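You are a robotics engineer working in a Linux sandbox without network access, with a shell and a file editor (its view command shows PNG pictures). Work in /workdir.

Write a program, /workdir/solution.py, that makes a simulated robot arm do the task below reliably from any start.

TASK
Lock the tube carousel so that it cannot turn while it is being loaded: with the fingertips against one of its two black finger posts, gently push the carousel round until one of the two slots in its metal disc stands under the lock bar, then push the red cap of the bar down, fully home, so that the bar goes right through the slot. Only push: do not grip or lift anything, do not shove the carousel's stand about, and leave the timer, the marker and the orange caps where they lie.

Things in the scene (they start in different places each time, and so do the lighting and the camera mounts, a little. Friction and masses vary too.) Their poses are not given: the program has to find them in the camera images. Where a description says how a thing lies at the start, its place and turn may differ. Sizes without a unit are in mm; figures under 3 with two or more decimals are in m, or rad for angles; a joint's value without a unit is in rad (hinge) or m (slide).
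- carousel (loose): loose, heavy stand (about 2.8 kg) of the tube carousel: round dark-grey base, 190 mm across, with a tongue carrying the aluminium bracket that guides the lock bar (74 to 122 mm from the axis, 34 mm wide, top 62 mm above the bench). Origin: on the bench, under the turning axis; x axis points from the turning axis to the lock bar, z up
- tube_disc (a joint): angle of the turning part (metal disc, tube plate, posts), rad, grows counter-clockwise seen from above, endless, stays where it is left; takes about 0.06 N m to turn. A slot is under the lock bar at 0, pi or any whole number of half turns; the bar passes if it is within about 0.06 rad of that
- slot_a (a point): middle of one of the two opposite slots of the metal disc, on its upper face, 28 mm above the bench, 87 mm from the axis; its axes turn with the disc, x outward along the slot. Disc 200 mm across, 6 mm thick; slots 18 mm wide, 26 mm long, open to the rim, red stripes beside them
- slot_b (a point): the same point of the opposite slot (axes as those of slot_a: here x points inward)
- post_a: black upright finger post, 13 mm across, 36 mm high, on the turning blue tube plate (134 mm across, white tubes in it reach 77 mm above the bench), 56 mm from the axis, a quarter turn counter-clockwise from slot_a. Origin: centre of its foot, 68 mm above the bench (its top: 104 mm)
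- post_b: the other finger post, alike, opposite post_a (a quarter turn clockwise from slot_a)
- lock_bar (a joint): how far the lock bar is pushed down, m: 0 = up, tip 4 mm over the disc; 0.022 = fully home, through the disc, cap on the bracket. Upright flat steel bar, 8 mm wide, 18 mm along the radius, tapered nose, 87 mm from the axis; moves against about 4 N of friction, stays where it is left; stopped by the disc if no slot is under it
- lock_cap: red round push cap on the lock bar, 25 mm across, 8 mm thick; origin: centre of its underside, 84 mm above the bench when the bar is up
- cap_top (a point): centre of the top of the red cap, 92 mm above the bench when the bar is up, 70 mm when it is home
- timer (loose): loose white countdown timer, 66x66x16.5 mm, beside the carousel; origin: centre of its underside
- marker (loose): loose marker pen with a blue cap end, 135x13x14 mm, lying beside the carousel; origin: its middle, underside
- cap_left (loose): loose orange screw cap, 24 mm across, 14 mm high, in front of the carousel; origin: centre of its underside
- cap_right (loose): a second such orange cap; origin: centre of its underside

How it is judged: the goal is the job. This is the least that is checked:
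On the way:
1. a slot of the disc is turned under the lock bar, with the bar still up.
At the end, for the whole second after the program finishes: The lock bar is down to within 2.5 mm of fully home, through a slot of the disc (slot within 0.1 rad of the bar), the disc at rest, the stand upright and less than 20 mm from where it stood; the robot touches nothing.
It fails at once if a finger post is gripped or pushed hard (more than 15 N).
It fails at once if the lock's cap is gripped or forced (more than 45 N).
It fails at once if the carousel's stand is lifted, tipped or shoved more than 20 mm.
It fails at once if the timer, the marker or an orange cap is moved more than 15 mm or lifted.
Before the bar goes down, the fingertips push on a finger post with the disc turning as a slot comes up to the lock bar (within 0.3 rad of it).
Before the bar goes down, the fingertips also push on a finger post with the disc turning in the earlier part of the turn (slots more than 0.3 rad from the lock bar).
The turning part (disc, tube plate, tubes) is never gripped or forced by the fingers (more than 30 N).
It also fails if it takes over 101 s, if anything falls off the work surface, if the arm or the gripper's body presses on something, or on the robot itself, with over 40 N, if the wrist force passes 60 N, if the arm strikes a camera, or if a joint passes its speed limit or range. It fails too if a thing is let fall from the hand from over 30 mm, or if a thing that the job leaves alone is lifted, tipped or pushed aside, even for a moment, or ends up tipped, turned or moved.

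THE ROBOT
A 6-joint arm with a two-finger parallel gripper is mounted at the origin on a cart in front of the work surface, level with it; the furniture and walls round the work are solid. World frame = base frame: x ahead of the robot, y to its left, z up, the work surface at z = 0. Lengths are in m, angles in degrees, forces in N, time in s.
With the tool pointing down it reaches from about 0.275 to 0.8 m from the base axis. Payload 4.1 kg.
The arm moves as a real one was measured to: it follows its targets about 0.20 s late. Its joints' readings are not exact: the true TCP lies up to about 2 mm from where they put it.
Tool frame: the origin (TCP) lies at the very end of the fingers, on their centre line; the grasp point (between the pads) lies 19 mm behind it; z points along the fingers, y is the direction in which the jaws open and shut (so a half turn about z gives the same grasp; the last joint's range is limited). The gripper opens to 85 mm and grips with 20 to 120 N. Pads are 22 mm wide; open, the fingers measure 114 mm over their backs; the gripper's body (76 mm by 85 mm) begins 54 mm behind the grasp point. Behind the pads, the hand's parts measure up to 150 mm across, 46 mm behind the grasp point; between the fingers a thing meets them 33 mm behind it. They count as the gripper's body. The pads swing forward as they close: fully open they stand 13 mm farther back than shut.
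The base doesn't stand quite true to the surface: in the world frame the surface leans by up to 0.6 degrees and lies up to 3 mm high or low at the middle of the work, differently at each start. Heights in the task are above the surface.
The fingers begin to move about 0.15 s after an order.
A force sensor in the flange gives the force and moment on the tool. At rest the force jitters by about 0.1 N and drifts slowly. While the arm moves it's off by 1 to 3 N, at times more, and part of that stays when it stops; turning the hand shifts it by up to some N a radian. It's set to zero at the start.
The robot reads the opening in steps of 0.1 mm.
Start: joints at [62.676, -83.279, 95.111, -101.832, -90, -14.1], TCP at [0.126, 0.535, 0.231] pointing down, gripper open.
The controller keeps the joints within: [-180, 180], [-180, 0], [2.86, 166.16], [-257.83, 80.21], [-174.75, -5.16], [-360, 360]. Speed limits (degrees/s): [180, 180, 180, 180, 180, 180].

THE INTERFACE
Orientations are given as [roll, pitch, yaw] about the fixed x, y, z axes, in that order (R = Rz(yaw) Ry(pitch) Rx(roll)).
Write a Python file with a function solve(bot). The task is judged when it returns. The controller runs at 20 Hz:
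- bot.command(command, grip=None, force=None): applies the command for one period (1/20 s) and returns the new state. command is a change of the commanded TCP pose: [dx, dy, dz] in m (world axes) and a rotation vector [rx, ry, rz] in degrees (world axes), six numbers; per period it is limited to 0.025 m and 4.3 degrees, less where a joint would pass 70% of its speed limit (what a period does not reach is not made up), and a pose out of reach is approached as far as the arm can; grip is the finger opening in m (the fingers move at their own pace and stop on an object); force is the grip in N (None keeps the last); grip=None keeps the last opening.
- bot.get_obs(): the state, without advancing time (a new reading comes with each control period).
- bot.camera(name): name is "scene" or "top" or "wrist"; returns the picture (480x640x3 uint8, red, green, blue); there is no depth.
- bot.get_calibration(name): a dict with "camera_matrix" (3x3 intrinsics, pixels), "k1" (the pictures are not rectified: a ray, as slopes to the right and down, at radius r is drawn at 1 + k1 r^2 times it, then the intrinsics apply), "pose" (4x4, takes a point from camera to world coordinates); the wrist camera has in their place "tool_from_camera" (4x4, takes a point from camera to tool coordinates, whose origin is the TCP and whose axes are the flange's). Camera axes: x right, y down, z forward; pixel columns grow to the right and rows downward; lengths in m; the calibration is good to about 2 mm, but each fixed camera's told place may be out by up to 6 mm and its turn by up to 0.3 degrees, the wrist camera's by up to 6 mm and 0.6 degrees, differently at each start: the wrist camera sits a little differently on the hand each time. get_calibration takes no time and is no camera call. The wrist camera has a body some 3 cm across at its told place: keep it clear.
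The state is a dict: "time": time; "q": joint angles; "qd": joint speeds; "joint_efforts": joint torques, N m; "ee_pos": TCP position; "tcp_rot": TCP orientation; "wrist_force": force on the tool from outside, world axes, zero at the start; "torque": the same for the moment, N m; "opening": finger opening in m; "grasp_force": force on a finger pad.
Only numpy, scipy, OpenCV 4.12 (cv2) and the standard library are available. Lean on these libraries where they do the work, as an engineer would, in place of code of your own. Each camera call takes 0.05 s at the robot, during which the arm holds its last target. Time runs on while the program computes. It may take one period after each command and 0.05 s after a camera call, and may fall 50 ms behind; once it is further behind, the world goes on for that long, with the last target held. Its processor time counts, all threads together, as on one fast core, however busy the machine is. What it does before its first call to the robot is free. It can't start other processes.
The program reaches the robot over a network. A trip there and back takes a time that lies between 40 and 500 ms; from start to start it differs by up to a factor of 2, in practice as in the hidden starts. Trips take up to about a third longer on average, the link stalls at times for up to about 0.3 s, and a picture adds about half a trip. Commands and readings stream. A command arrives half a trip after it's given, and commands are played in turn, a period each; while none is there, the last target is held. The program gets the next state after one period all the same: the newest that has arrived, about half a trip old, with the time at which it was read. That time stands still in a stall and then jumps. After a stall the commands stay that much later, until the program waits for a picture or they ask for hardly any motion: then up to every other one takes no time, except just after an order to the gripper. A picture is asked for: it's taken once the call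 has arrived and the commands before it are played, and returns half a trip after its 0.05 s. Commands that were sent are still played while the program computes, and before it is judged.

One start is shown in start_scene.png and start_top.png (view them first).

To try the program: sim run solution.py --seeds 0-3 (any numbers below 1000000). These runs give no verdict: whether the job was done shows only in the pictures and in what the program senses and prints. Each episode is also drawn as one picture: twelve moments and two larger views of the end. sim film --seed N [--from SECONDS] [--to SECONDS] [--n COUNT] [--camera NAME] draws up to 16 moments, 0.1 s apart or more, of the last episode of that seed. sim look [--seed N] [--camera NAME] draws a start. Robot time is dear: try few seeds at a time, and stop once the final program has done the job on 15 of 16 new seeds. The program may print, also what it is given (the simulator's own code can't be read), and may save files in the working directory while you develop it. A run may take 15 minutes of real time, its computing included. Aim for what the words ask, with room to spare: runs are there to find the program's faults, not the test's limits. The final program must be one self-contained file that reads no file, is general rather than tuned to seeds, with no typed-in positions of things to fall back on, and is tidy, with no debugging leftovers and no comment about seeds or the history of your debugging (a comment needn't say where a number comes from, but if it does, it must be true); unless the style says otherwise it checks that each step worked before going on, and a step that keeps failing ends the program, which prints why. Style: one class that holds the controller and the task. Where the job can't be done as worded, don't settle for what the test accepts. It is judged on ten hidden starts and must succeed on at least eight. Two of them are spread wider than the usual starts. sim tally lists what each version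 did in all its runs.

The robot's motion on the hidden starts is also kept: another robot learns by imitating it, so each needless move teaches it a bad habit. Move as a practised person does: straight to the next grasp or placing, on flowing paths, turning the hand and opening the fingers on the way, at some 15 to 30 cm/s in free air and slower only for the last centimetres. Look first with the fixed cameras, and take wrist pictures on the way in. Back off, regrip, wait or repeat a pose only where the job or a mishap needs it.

View /workdir/start_scene.png

View /workdir/start_top.png

```bash
cd /workdir; ls -la; sim --help; nproc; python3 -c "import cv2,scipy,numpy;print(cv2.__version__,scipy.__version__,numpy.__version__)"
```

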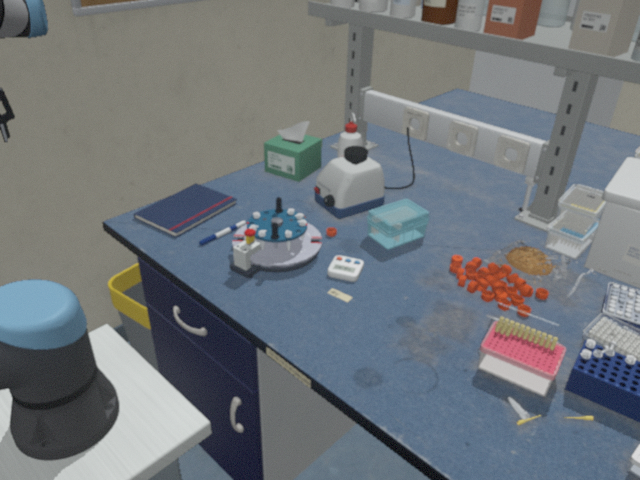

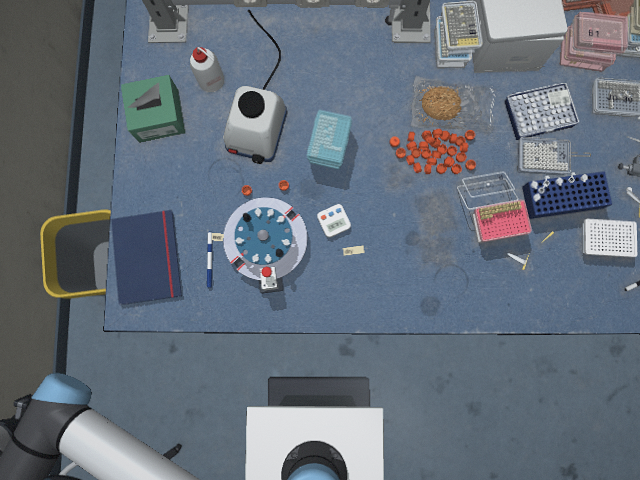

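```text
total 968
drwxr-xr-x  3 agent agent   4096 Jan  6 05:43 .
drwxr-xr-x 23 root  root    4096 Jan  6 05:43 ..
drwxr-xr-x  2 agent agent   4096 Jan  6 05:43 pics
-rw-r--r--  1 agent agent 477114 Jan  1  1970 start_scene.png
-rw-r--r--  1 agent agent 498062 Jan  1  1970 start_top.png
usage: sim [-h] {run,look,film,tally} ...

positional arguments:
  {run,look,film,tally}

options:
  -h, --help            show this help message and exit
4
4.12.0 1.16.1 2.3.5
```

```bash
cd /workdir; sim run -h; sim look -h; sim film -h; for s in 0 1 2 3 4 5; do sim look --seed $s --camera top; done; ls pics
```

```text
usage: sim run [-h] [--seeds SEEDS] [--film] program

positional arguments:
  program

options:
  -h, --help     show this help message and exit
  --seeds SEEDS
  --film
usage: sim look [-h] [--seed SEED] [--camera CAMERA]

options:
  -h, --help       show this help message and exit
  --seed SEED
  --camera CAMERA
usage: sim film [-h] [--seed SEED] [--from START] [--to STOP] [--n N]
                [--camera CAMERA]

options:
  -h, --help       show this help message and exit
  --seed SEED
  --from START
  --to STOP
  --n N
  --camera CAMERA
picture: /workdir/pics/look_1.png
picture: /workdir/pics/look_2.png
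picture: /workdir/pics/look_3.png
picture: /workdir/pics/look_4.png
picture: /workdir/pics/look_5.png
picture: /workdir/pics/look_6.png
look_1.png
look_2.png
look_3.png
look_4.png
look_5.png
look_6.png
```

```bash
cd /workdir; python3 -c "
import cv2,numpy as np
ims=[cv2.imread(f'pics/look_{i}.png') for i in range(1,7)]
print(ims[0].shape)
c=[cv2.resize(i[120:360,130:450],None,fx=2,fy=2,interpolation=cv2.INTER_CUBIC) for i in ims]
cv2.imwrite('m.png',np.vstack([np.hstack(c[:3]),np.hstack(c[3:])]))"
```

View /workdir/m.png

```text
(480, 640, 3)
```

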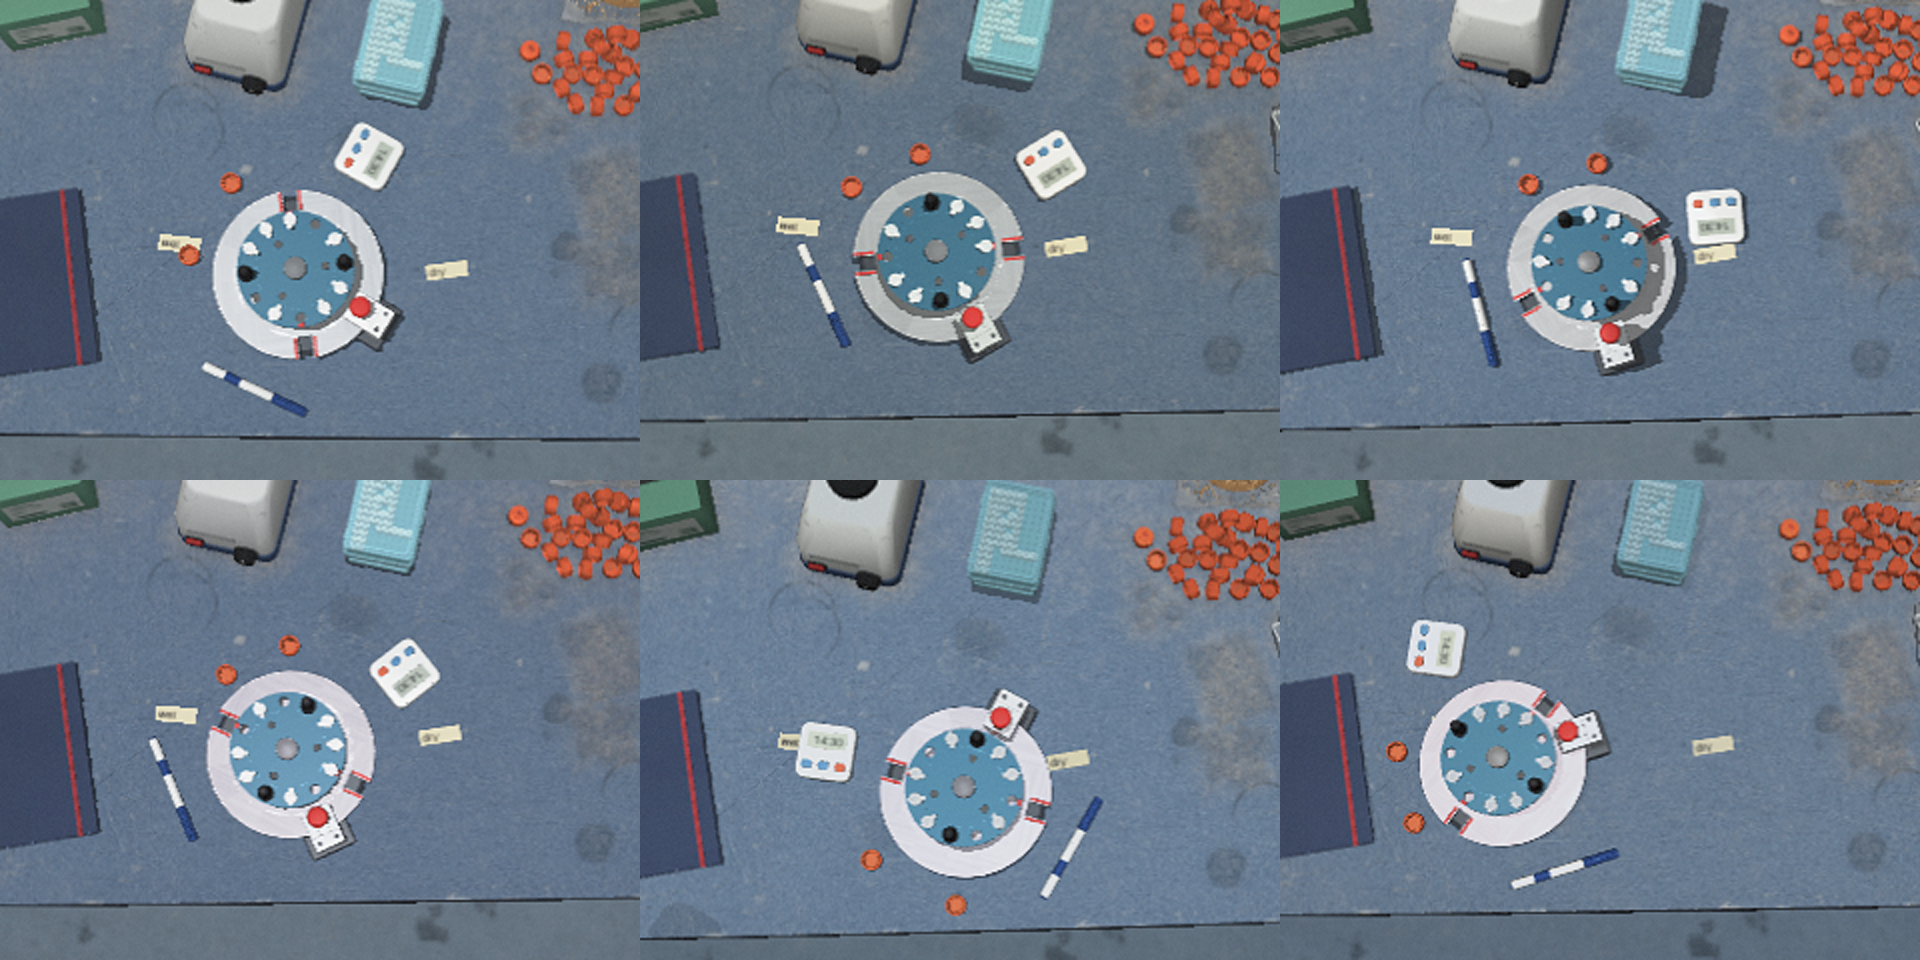

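```bash
cd /workdir; mkdir -p data; cat > probe0.py <<'E'
import numpy as np, cv2, pickle, time
def solve(bot):
    np.set_printoptions(precision=4,suppress=True)
    d={}
    for n in ("top","scene","wrist"):
        c=bot.get_calibration(n); print(n,c); d[n]=(bot.camera(n),c); print(bot.get_obs()['time'])
    o=bot.get_obs(); print(o); d['obs']=o
    pickle.dump(d,open(f'data/p0_{time.time():.3f}.pkl','wb'))
    cv2.imwrite('w0.png',d['wrist'][0][...,::-1])
E
sim run probe0.py --seeds 0; ls data pics
```

```text
seed 0: ran (3.01 s)
  peaks (forces smoothed over 0.04 s; joint_speed as a share of its limit): {'wrist_N': 0.02, 'joint_speed': 0.0}
  printed:
    top {'camera_matrix': array([[584.1077,   0.    , 321.0831],
           [  0.    , 584.1077, 245.5623],
           [  0.    ,   0.    ,   1.    ]]), 'k1': -0.0679616511869286, 'pose': array([[ 0.0026, -0.9883,  0.1524,  0.3327],
           [-1.    , -0.0021,  0.0038, -0.0192],
           [-0.0034, -0.1524, -0.9883,  1.3848],
           [ 0.    ,  0.    ,  0.    ,  1.    ]])}
    0.375
    scene {'camera_matrix': array([[546.8851,   0.    , 317.0478],
           [  0.    , 546.8851, 241.8447],
           [  0.    ,   0.    ,   1.    ]]), 'k1': -0.0029939785478696277, 'pose': array([[ 0.6957, -0.4165,  0.5852, -0.1249],
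           [-0.7176, -0.3667,  0.5921, -0.6837],
           [-0.032 , -0.8319, -0.554 ,  0.6824],
           [ 0.    ,  0.    ,  0.    ,  1.    ]])}
    0.9333
    wrist {'camera_matrix': array([[395.8103,   0.    , 317.106 ],
           [  0.    , 395.8103, 237.8014],
           [  0.    ,   0.    ,   1.    ]]), 'k1': -0.0711010368918393, 'tool_from_camera': array([[-0.0004, -0.9458, -0.3249,  0.0837],
           [ 1.    , -0.0002, -0.0005, -0.024 ],
           [ 0.0004, -0.3249,  0.9458, -0.142 ],
           [ 0.    ,  0.    ,  0.    ,  1.    ]])}
    1.5583
    {'time': 1.5583, 'q': array([  62.677 ,  -83.2787,   95.1115, -101.8322,  -89.9995,  -14.1009]), 'qd': array([ 0.2686, -0.0511, -0.0953,  0.209 ,  0.129 ,  0.0067]), 'joint_efforts': array([  0.0322, -28.1814, -22.6294,  -2.5173,  -0.0237,  -0.0072]), 'ee_pos': array([0.1258, 0.5354, 0.2313]), 'tcp_rot': array([-179.9994,    0.0003,   76.7779]), 'wrist_force': array([-0.1246, -0.1736, -0.2509]), 'torque': array([-0.0048, -0.0046,  0.0025]), 'grasp_force': 0.0, 'opening': 0.08544500000000001}
1 run
data:
p0_1799214296.027.pkl

pics:
look_1.png
look_2.png
look_3.png
look_4.png
look_5.png
look_6.png
```

```bash
cd /workdir; python3 -c "
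import cv2,numpy as np,pickle,glob
d=pickle.load(open(glob.glob('data/p0*')[0],'rb'))
t=d['top'][0][...,::-1]; s=d['scene'][0][...,::-1]; w=d['wrist'][0][...,::-1]
a=cv2.resize(t[195:315,200:360],(640,480),interpolation=cv2.INTER_CUBIC)
b=cv2.resize(s[180:300,190:350],(640,480),interpolation=cv2.INTER_CUBIC)
cv2.imwrite('m.png',np.hstack([a,b,w]))"
```

View /workdir/m.png

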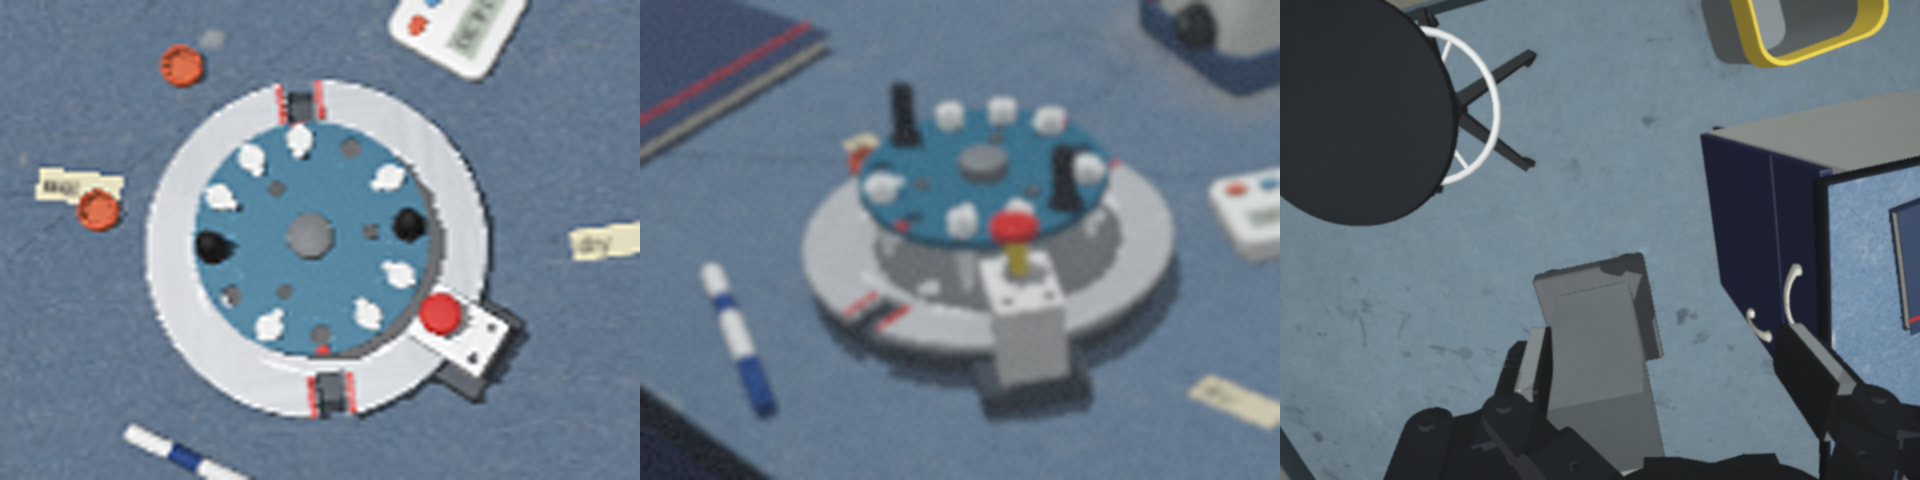

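```bash
cd /workdir; for s in 6 7 8 9 10 11 12 13 14 15 16 17; do sim look --seed $s --camera top >/dev/null; done
cat > vis.py <<'E'
import numpy as np, cv2
def project(pts,K,k1,T):
    p=(np.asarray(pts)-T[:3,3])@T[:3,:3]
    s=p[...,:2]/p[...,2:]
    s=s*(1+k1*(s**2).sum(-1,keepdims=True))
    return s*[K[0,0],K[1,1]]+K[:2,2]
def sample(img,pts,cam):
    uv=project(pts,*cam).astype(np.float32)
    return cv2.remap(img,uv[...,0],uv[...,1],cv2.INTER_LINEAR,borderMode=cv2.BORDER_REPLICATE).astype(np.float32)
def ring(c,r,a,z):
    r,a=np.broadcast_arrays(r,a)
    return np.stack([c[0]+r*np.cos(a),c[1]+r*np.sin(a),np.full(r.shape,z)],-1)
def coarse(img,cam):
    step=.002
    xs=np.arange(.2,.9,step); ys=np.arange(-.5,.5,step)
    X,Y=np.meshgrid(xs,ys,indexing='ij')
    g=np.arange(-56,57)*step; R=np.hypot(*np.meshgrid(g,g))
    plane=lambda z: sample(img,np.stack([X,Y,np.full_like(X,z)],-1),cam)
    def band(a,b):
        m=((R>=a)&(R<b)).astype(np.float32); return m/m.sum()
    p=plane(.068); teal=np.clip((np.minimum(p[...,1],p[...,2])-p[...,0])/(p.sum(-1)+20)/.2,0,1)
    p=plane(.028); grey=p.min(-1)/255
    a=cv2.filter2D(teal,-1,band(.015,.065)-band(.072,.095))
    b=cv2.filter2D(grey,-1,band(.08,.098)-band(.102,.112))
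    s=np.maximum(a,0)*np.maximum(b,0)
    i=np.unravel_index(s.argmax(),s.shape); c=np.array([X[i],Y[i]])
    s2=s.copy(); s2[np.hypot(X-c[0],Y-c[1])<.05]=0
    ang=np.radians(np.arange(360.))
    def around(r,z,rad,f):
        o=np.array([[0,0],[1,0],[-1,0],[0,1],[0,-1],[.7,.7],[-.7,.7],[.7,-.7],[-.7,-.7]])*rad
        pts=ring(c,r,ang,z)[None]+np.c_[o,np.zeros(9)][:,None]
        return f(sample(img,pts,cam)).mean(0)
    from scipy.ndimage import gaussian_filter1d as gf
    red=gf(around(.087,.092,.008,lambda p:(p[...,0]-p[...,1:].max(-1))/(p.sum(-1)+20)),2,mode='wrap')
    dark=gf(around(.056,.095,.004,lambda p:p.max(-1)),2,mode='wrap')
    dark=dark[:180]+dark[180:]
    return c,ang[red.argmax()],ang[dark.argmin()]-np.pi/2,(a[i],b[i],s[i],s2.max(),red.max(),dark.min()/np.median(dark))
if __name__=='__main__':
    import pickle,glob,time
    np.set_printoptions(precision=3,suppress=True)
    d=pickle.load(open(glob.glob('data/p0*')[0],'rb')); c=d['top'][1]; cam=(c['camera_matrix'],c['k1'],c['pose'])
    out=[]
    for i in range(1,19):
        im=cv2.imread(f'pics/look_{i}.png'); t=time.time()
        c,psi,sl,q=coarse(im[...,::-1].copy(),cam)
        print(i-1,c,round(np.degrees(psi)),round((np.degrees(sl-psi)+90)%180-90),np.array(q),round(time.time()-t,3))
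        big=cv2.resize(im,None,fx=2,fy=2,interpolation=cv2.INTER_CUBIC)
        for p in [ring(c,.087,psi,.092),ring(c,.087,sl,.028),ring(c,.056,sl+np.pi/2,.104),*ring(c,.1,np.arange(0,6.28,.4),.028)]:
            cv2.circle(big,tuple((project(p,*cam)*2+.5).round().astype(int)),2,(0,255,0),-1)
        u=(project(np.r_[c,.03],*cam)*2).astype(int); out.append(big[u[1]-150:u[1]+150,u[0]-150:u[0]+150])
    cv2.imwrite('m.png',np.vstack([np.hstack(out[i:i+6]) for i in (0,6,12)]))
E
python3 vis.py
```

View /workdir/m.png

```text
0 [0.516 0.086] 238 -52 [0.428 0.356 0.153 0.005 0.36  0.267] 0.363
1 [0.536 0.084] 209 67 [0.489 0.264 0.129 0.006 0.372 0.266] 0.061
2 [0.522 0.07 ] 197 -78 [0.474 0.303 0.144 0.003 0.343 0.248] 0.06
3 [0.514 0.094] 205 40 [0.4   0.349 0.139 0.004 0.347 0.26 ] 0.061
4 [0.472 0.054] 330 -75 [0.493 0.36  0.178 0.003 0.358 0.28 ] 0.06
5 [0.506 0.174] 288 36 [0.453 0.344 0.156 0.003 0.345 0.282] 0.059
6 [0.58  0.086] 11 -30 [0.383 0.362 0.139 0.003 0.264 0.439] 0.059
7 [0.594 0.21 ] 201 65 [0.435 0.281 0.122 0.004 0.313 0.338] 0.058
8 [0.508 0.158] 284 -44 [0.42  0.356 0.15  0.004 0.356 0.278] 0.061
9 [0.514 0.062] 41 -64 [0.401 0.386 0.155 0.007 0.339 0.227] 0.058
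10 [0.56  0.096] 104 -89 [0.393 0.265 0.104 0.004 0.292 0.418] 0.062
11 [0.516 0.006] 356 47 [0.507 0.314 0.159 0.005 0.372 0.23 ] 0.059
12 [0.522 0.104] 123 70 [0.416 0.405 0.168 0.004 0.334 0.268] 0.059
13 [0.542 0.118] 43 38 [0.363 0.382 0.139 0.005 0.313 0.392] 0.058
14 [0.522 0.014] 54 -72 [0.495 0.304 0.151 0.004 0.373 0.251] 0.058
15 [0.586 0.102] 155 -82 [0.4   0.362 0.145 0.003 0.288 0.411] 0.059
16 [ 0.526 -0.06 ] 299 -75 [0.454 0.362 0.164 0.003 0.355 0.274] 0.061
17 [0.56  0.014] 13 56 [0.41  0.324 0.133 0.003 0.325 0.4  ] 0.059
```

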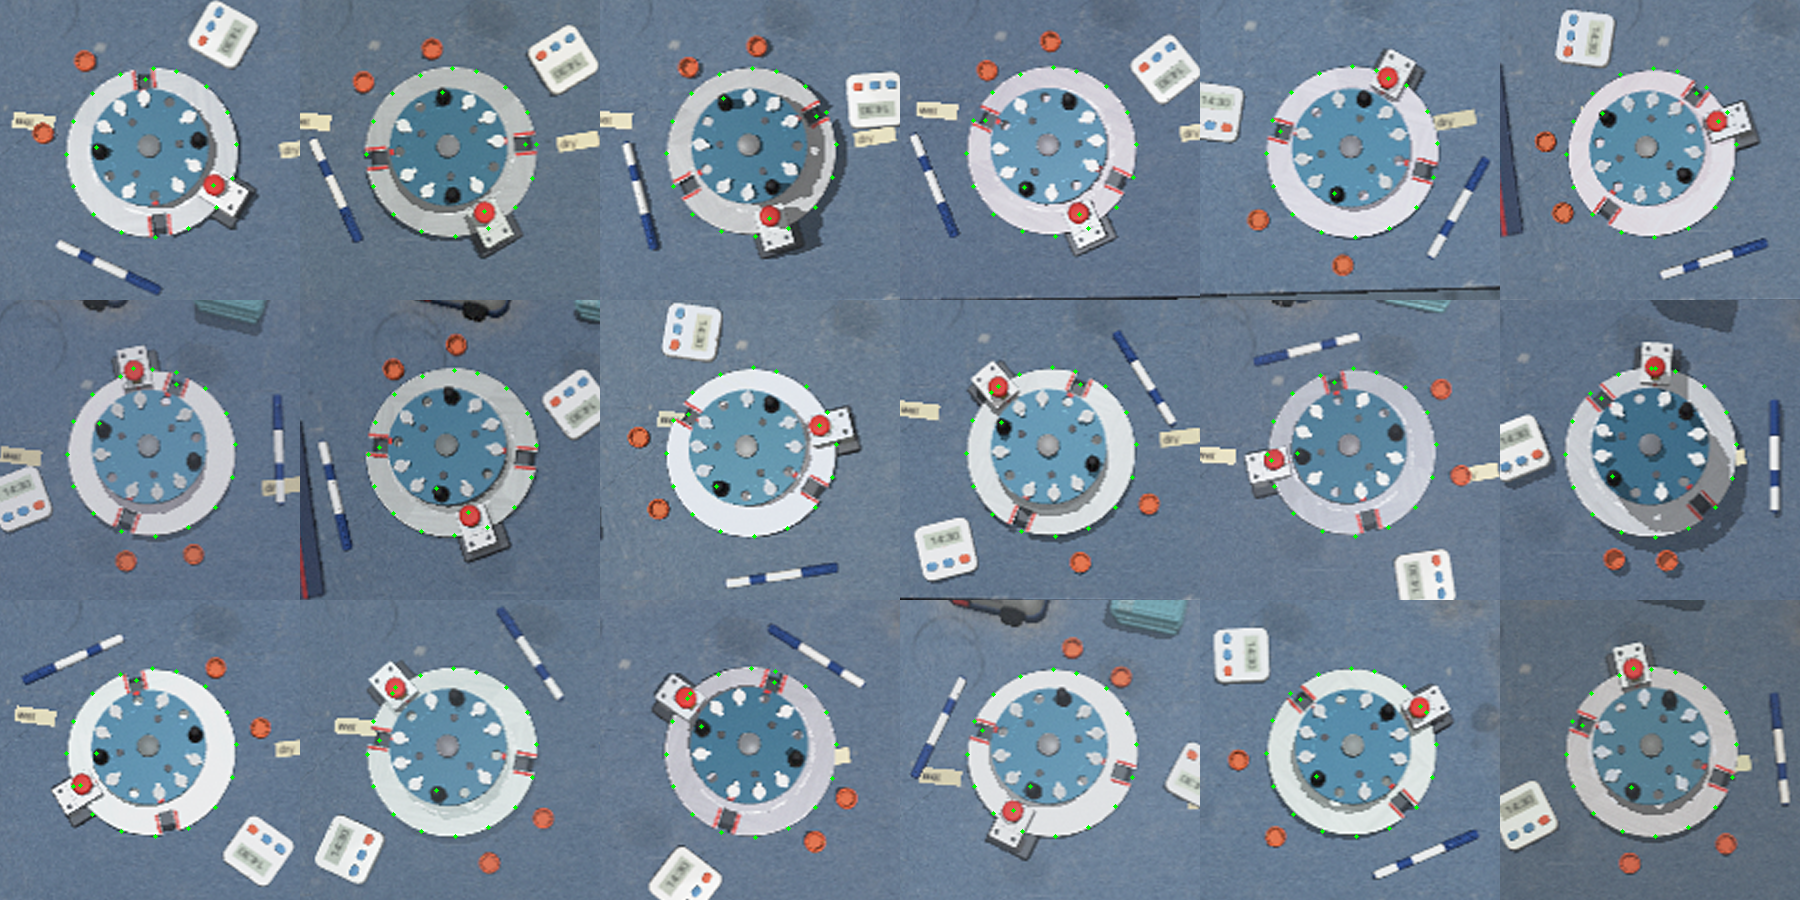

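```bash
cd /workdir; (sed '/^if __name__/,$d' vis.py; cat <<'E'
import pickle,time
from scipy.spatial.transform import Rotation as Ro
def solve(bot):
    np.set_printoptions(precision=4,suppress=True)
    k=bot.get_calibration('top'); cam=(k['camera_matrix'],k['k1'],k['pose'])
    top=bot.camera('top')
    c,psi,sl,q=coarse(top,cam); th=(sl-psi+np.pi/2)%np.pi-np.pi/2; s=np.sign(th)
    o=bot.get_obs(); cur=np.r_[o['ee_pos'],np.radians(o['tcp_rot'][2])]
    log=[]; shots=[]
    def go(p,T,grip=None):
        nonlocal cur
        a=cur.copy(); n=int(T*20)
        for i in range(1,n+1):
            u=i/n; u=u*u*(3-2*u); x=a+(p-a)*u; d=x-cur; cur=x
            log.append((cur.copy(),bot.command([*d[:3],0,0,np.degrees(d[3])],grip=grip,force=20)))
    def shot():
        o0=bot.get_obs(); im=bot.camera('wrist'); o=bot.get_obs(); shots.append((im,o)); print(o0['time'],o['time'],o['ee_pos']-cur[:3],o['opening'])
    def hold(n):
        for i in range(n): log.append((cur.copy(),bot.command([0]*6)))
    a=psi+th+s*(np.pi/2+.5)
    yaw=cur[3]+(a-cur[3]+np.pi/2)%np.pi-np.pi/2
    go(np.r_[ring(c,.056,a,.19),yaw],3,0.); shot(); hold(8); shot()
    go(np.r_[ring(c,.056,a,.13),yaw],.8); hold(8); shot()
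    go(np.r_[ring(c,.056,a,.092),yaw],.8); hold(8); shot()
    go(np.r_[ring(c,.056,a,.13),yaw],.8)
    yaw+=np.pi*(1 if yaw<.5 else -1)
    go(np.r_[ring(c,.056,a,.13),yaw],3.5); hold(8); shot()
    go(np.r_[ring(c,.056,a,.092),yaw],.8); hold(8); shot()
    pickle.dump(dict(top=top,cam=cam,est=(c,psi,th),shots=shots,log=log,cal=bot.get_calibration('wrist')),open(f'data/p1_{int(c[0]*1000)}_{int(np.degrees(psi))}.pkl','wb'))
E
) > probe1.py; sim run probe1.py --seeds 1-2; ls data
python3 -c "
import cv2,numpy as np,pickle,glob
for j,f in enumerate(sorted(glob.glob('data/p1*'))):
    d=pickle.load(open(f,'rb')); c=[s[0][...,::-1] for s in d['shots']]
    cv2.imwrite(f'm{j}.png',np.vstack([np.hstack(c[:3]),np.hstack(c[3:])]))"
```

View /workdir/m0.png

View /workdir/m1.png

```text
seed 1: ran (17.87 s)
  peaks (forces smoothed over 0.04 s; joint_speed as a share of its limit): {'wrist_N': 0.45, 'joint_speed': 0.42}
  printed:
    3.4 4.2083 [-0.0006  0.0007  0.0001] 0.0
    4.525 5.2417 [ 0. -0.  0.] 0.0
    6.4333 7.0667 [0.     0.     0.0001] 0.0
    8.2667 8.9417 [-0.  0.  0.] 0.0
    13.6417 14.325 [ 0. -0. -0.] 0.0
    15.5333 16.3583 [ 0. -0.  0.] 0.0
seed 2: ran (17.23 s, 0.05 s of it while the program computed)
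  peaks (forces smoothed over 0.04 s; joint_speed as a share of its limit): {'wrist_N': 0.53, 'joint_speed': 0.42}
  printed:
    3.4333 4.0083 [-0.0015  0.0016  0.0001] 0.0
    4.4167 5.0833 [-0.  0.  0.] 0.0
    6.2917 6.85 [ 0.     -0.      0.0001] 0.0
    8.0333 8.6667 [ 0. -0.  0.] 0.0
    13.3917 13.8917 [-0. -0.  0.] 0.0
    15.1833 15.7083 [-0. -0.  0.] 0.0
seed 1 drawn, picture: /workdir/pics/film_3_1.png
seed 2 drawn, picture: /workdir/pics/film_3_2.png
2 run
p0_1799214296.027.pkl
p1_504_207.pkl
p1_508_196.pkl
```

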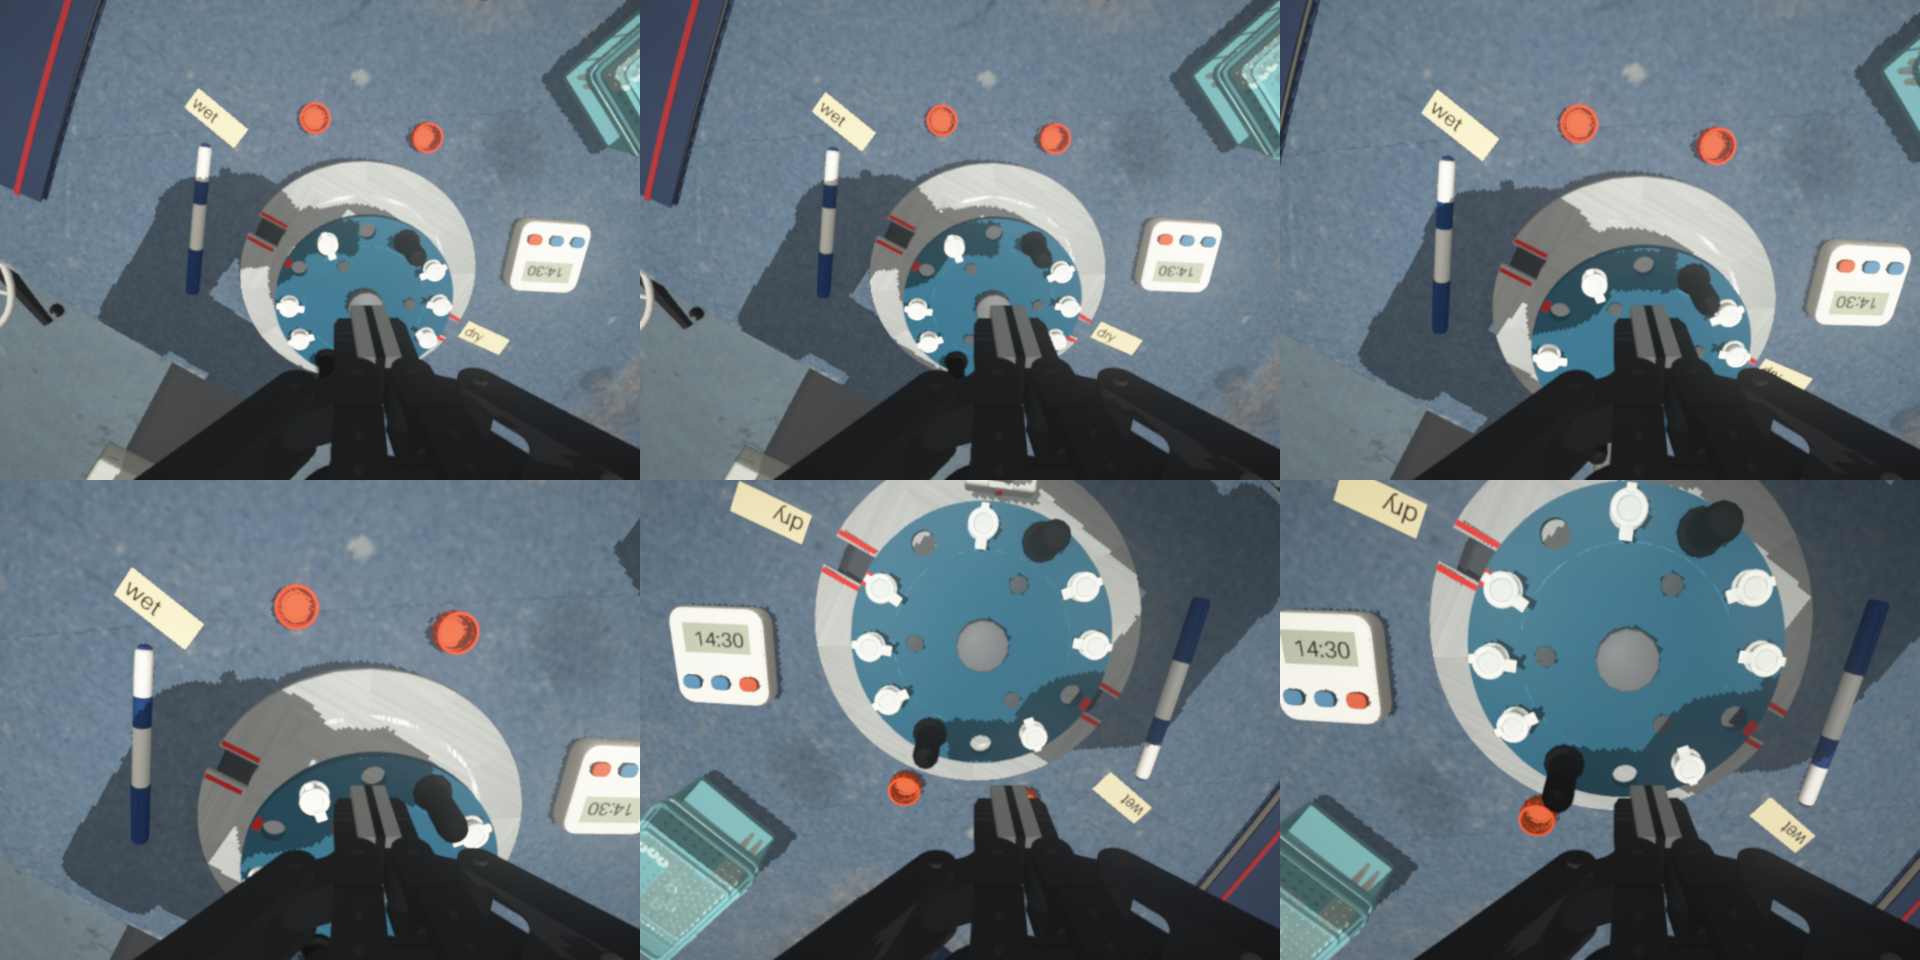

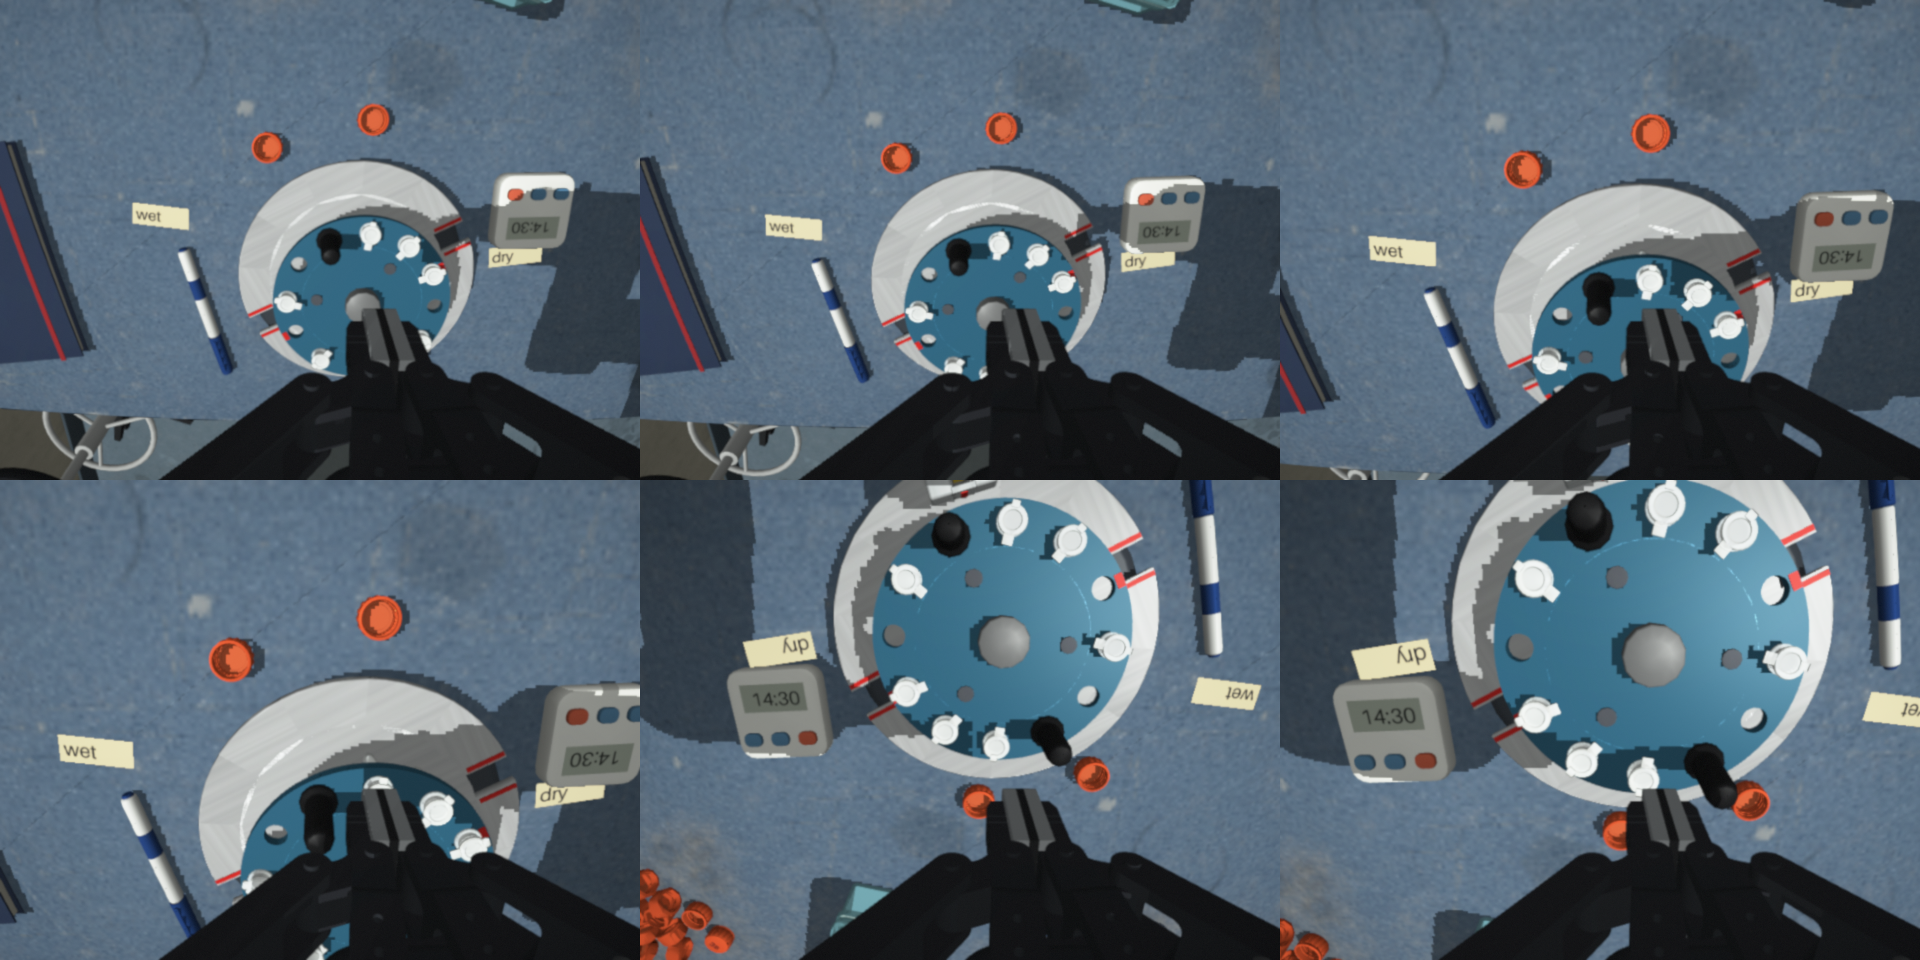

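```bash
cd /workdir; cat > t.py <<'E'
import cv2,numpy as np,pickle,glob
from vis import *
np.set_printoptions(precision=4,suppress=True,linewidth=150)
rows=[]
for j,f in enumerate(sorted(glob.glob('data/p1*'))):
    d=pickle.load(open(f,'rb')); k=d['cal']; print(k)
    cam=(k['camera_matrix'],k['k1'],k['tool_from_camera'])
    r=[]
    for i in (1,4,5):
        im=d['shots'][i][0][280:400,310:450,::-1]
        im=cv2.resize((255*(im/255.)**.6).astype(np.uint8),None,fx=4.5,fy=4.5,interpolation=cv2.INTER_CUBIC)
        for y in (-.008,0,.008):
            for z in (0,-.0375):
                u=(project([.011,y,z],*cam)-[310,280]+.5)*4.5; cv2.circle(im,tuple(u.astype(int)),2,(0,255,0),-1)
        r.append(im)
    rows.append(np.hstack(r))
    L=d['log']; 
    for c,o in L[40:80:2]: print(o['time'],c[:3],o['ee_pos'],o['wrist_force'])
cv2.imwrite('m.png',np.vstack(rows))
E
python3 t.py
```

View /workdir/m.png

```text
{'camera_matrix': array([[395.8103,   0.    , 317.106 ],
       [  0.    , 395.8103, 237.8014],
       [  0.    ,   0.    ,   1.    ]]), 'k1': -0.0711010368918393, 'tool_from_camera': array([[-0.0004, -0.9458, -0.3249,  0.0837],
       [ 1.    , -0.0002, -0.0005, -0.024 ],
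       [ 0.0004, -0.3249,  0.9458, -0.142 ],
       [ 0.    ,  0.    ,  0.    ,  1.    ]])}
2.4833 [0.4498 0.2011 0.1998] [0.3057 0.3516 0.214 ] [-0.7656  0.482  -0.4279]
2.5833 [0.4676 0.1827 0.1981] [0.3267 0.3301 0.212 ] [-0.932   1.0098 -0.0638]
2.7083 [0.4842 0.1655 0.1965] [0.353  0.3029 0.2094] [-1.2725 -0.7623  0.5793]
2.8 [0.4994 0.1498 0.195 ] [0.3722 0.2831 0.2075] [-1.6652 -0.1245  0.8496]
2.9083 [0.513  0.1358 0.1937] [0.3945 0.26   0.2053] [-2.0049 -0.5535 -0.2198]
3.0083 [0.5248 0.1237 0.1925] [0.4146 0.2392 0.2034] [-2.7828  0.2484  0.2308]
3.075 [0.5346 0.1135 0.1916] [0.4276 0.2257 0.2022] [-2.3534 -0.6737 -0.4181]
3.1833 [0.5423 0.1057 0.1908] [0.448  0.2045 0.2002] [-2.1411 -0.1951 -0.2258]
3.2833 [0.5475 0.1002 0.1903] [0.4657 0.186  0.1985] [-1.6054  0.2924 -0.4354]
3.35 [0.5503 0.0974 0.19  ] [0.4769 0.1744 0.1974] [-2.9824 -1.2064 -0.3659]
4.2583 [0.5506 0.097  0.19  ] [0.5502 0.0974 0.19  ] [-2.6606 -0.3997 -0.3691]
4.3583 [0.5506 0.097  0.19  ] [0.5505 0.0972 0.19  ] [-2.9302  0.3566 -0.464 ]
4.3917 [0.5506 0.097  0.19  ] [0.5505 0.0972 0.19  ] [-3.2367  0.0474 -0.4347]
4.4917 [0.5506 0.097  0.19  ] [0.5506 0.0971 0.19  ] [-3.0922  0.2153 -0.5744]
5.2917 [0.5506 0.097  0.1893] [0.5506 0.097  0.19  ] [-3.4254  0.0494 -0.3944]
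5.3917 [0.5506 0.097  0.1845] [0.5506 0.097  0.19  ] [-3.1651  0.0944 -0.5524]
5.4917 [0.5506 0.097  0.1761] [0.5506 0.097  0.19  ] [-2.7992 -0.0332 -0.7405]
5.5917 [0.5506 0.097  0.1656] [0.5506 0.097  0.19  ] [-2.9715  0.0728 -0.532 ]
5.7 [0.5506 0.097  0.1544] [0.5506 0.097  0.19  ] [-2.9285 -0.006  -0.532 ]
5.7833 [0.5506 0.097  0.1439] [0.5506 0.097  0.1899] [-2.8843 -0.1229 -0.3602]
{'camera_matrix': array([[395.8103,   0.    , 317.106 ],
       [  0.    , 395.8103, 237.8014],
       [  0.    ,   0.    ,   1.    ]]), 'k1': -0.0711010368918393, 'tool_from_camera': array([[-0.0004, -0.9458, -0.3249,  0.0837],
       [ 1.    , -0.0002, -0.0005, -0.024 ],
       [ 0.0004, -0.3249,  0.9458, -0.142 ],
       [ 0.    ,  0.    ,  0.    ,  1.    ]])}
2.4583 [0.46   0.1723 0.1998] [0.3313 0.3144 0.2121] [-1.4366 -1.2953 -0.7493]
2.5667 [0.4784 0.1524 0.1981] [0.3548 0.2888 0.2098] [-0.8825 -1.0478  0.7062]
2.6417 [0.4955 0.1337 0.1965] [0.3711 0.2712 0.2083] [-1.0921 -1.0534 -0.5577]
2.725 [0.5112 0.1167 0.195 ] [0.389  0.2517 0.2067] [ 0.363   0.3487 -1.1579]
2.875 [0.5252 0.1015 0.1937] [0.4204 0.2175 0.2037] [-1.6582 -0.3542 -0.6682]
2.9583 [0.5374 0.0883 0.1925] [0.4372 0.1991 0.2022] [-1.578  -1.1025  0.007 ]
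3.075 [0.5475 0.0773 0.1916] [0.4598 0.1744 0.2001] [-1.0666 -1.0766 -0.2604]
3.175 [0.5554 0.0687 0.1908] [0.478  0.1544 0.1984] [-0.8921 -1.6562  0.1872]
3.2833 [0.5608 0.0628 0.1903] [0.4962 0.1343 0.1966] [-0.7962 -1.009  -0.8097]
3.3833 [0.5636 0.0598 0.19  ] [0.5116 0.1174 0.1952] [-1.2772 -1.2334  0.2298]
4.0583 [0.564  0.0594 0.19  ] [0.5631 0.0604 0.19  ] [-0.8181 -1.1369 -0.1314]
4.2 [0.564  0.0594 0.19  ] [0.5637 0.0596 0.19  ] [-1.7752 -1.0541  0.4811]
4.25 [0.564  0.0594 0.19  ] [0.5639 0.0595 0.19  ] [-1.5996 -0.9443  0.1288]
4.3667 [0.564  0.0594 0.19  ] [0.564  0.0594 0.19  ] [-1.1617 -1.1371  0.3664]
5.1333 [0.564  0.0594 0.1893] [0.564  0.0594 0.19  ] [-1.1533 -0.7223  0.5255]
5.2333 [0.564  0.0594 0.1845] [0.564  0.0594 0.19  ] [-1.1078 -0.6181  0.6624]
5.3333 [0.564  0.0594 0.1761] [0.564  0.0594 0.19  ] [-1.1133 -0.7945  0.5403]
5.425 [0.564  0.0594 0.1656] [0.564  0.0594 0.19  ] [-1.1371 -0.7038  0.5905]
5.5417 [0.564  0.0594 0.1544] [0.564  0.0594 0.1899] [-1.545  -0.7094  0.6434]
5.6417 [0.564  0.0594 0.1439] [0.5641 0.0594 0.189 ] [-1.1175 -0.3392  1.2048]
```

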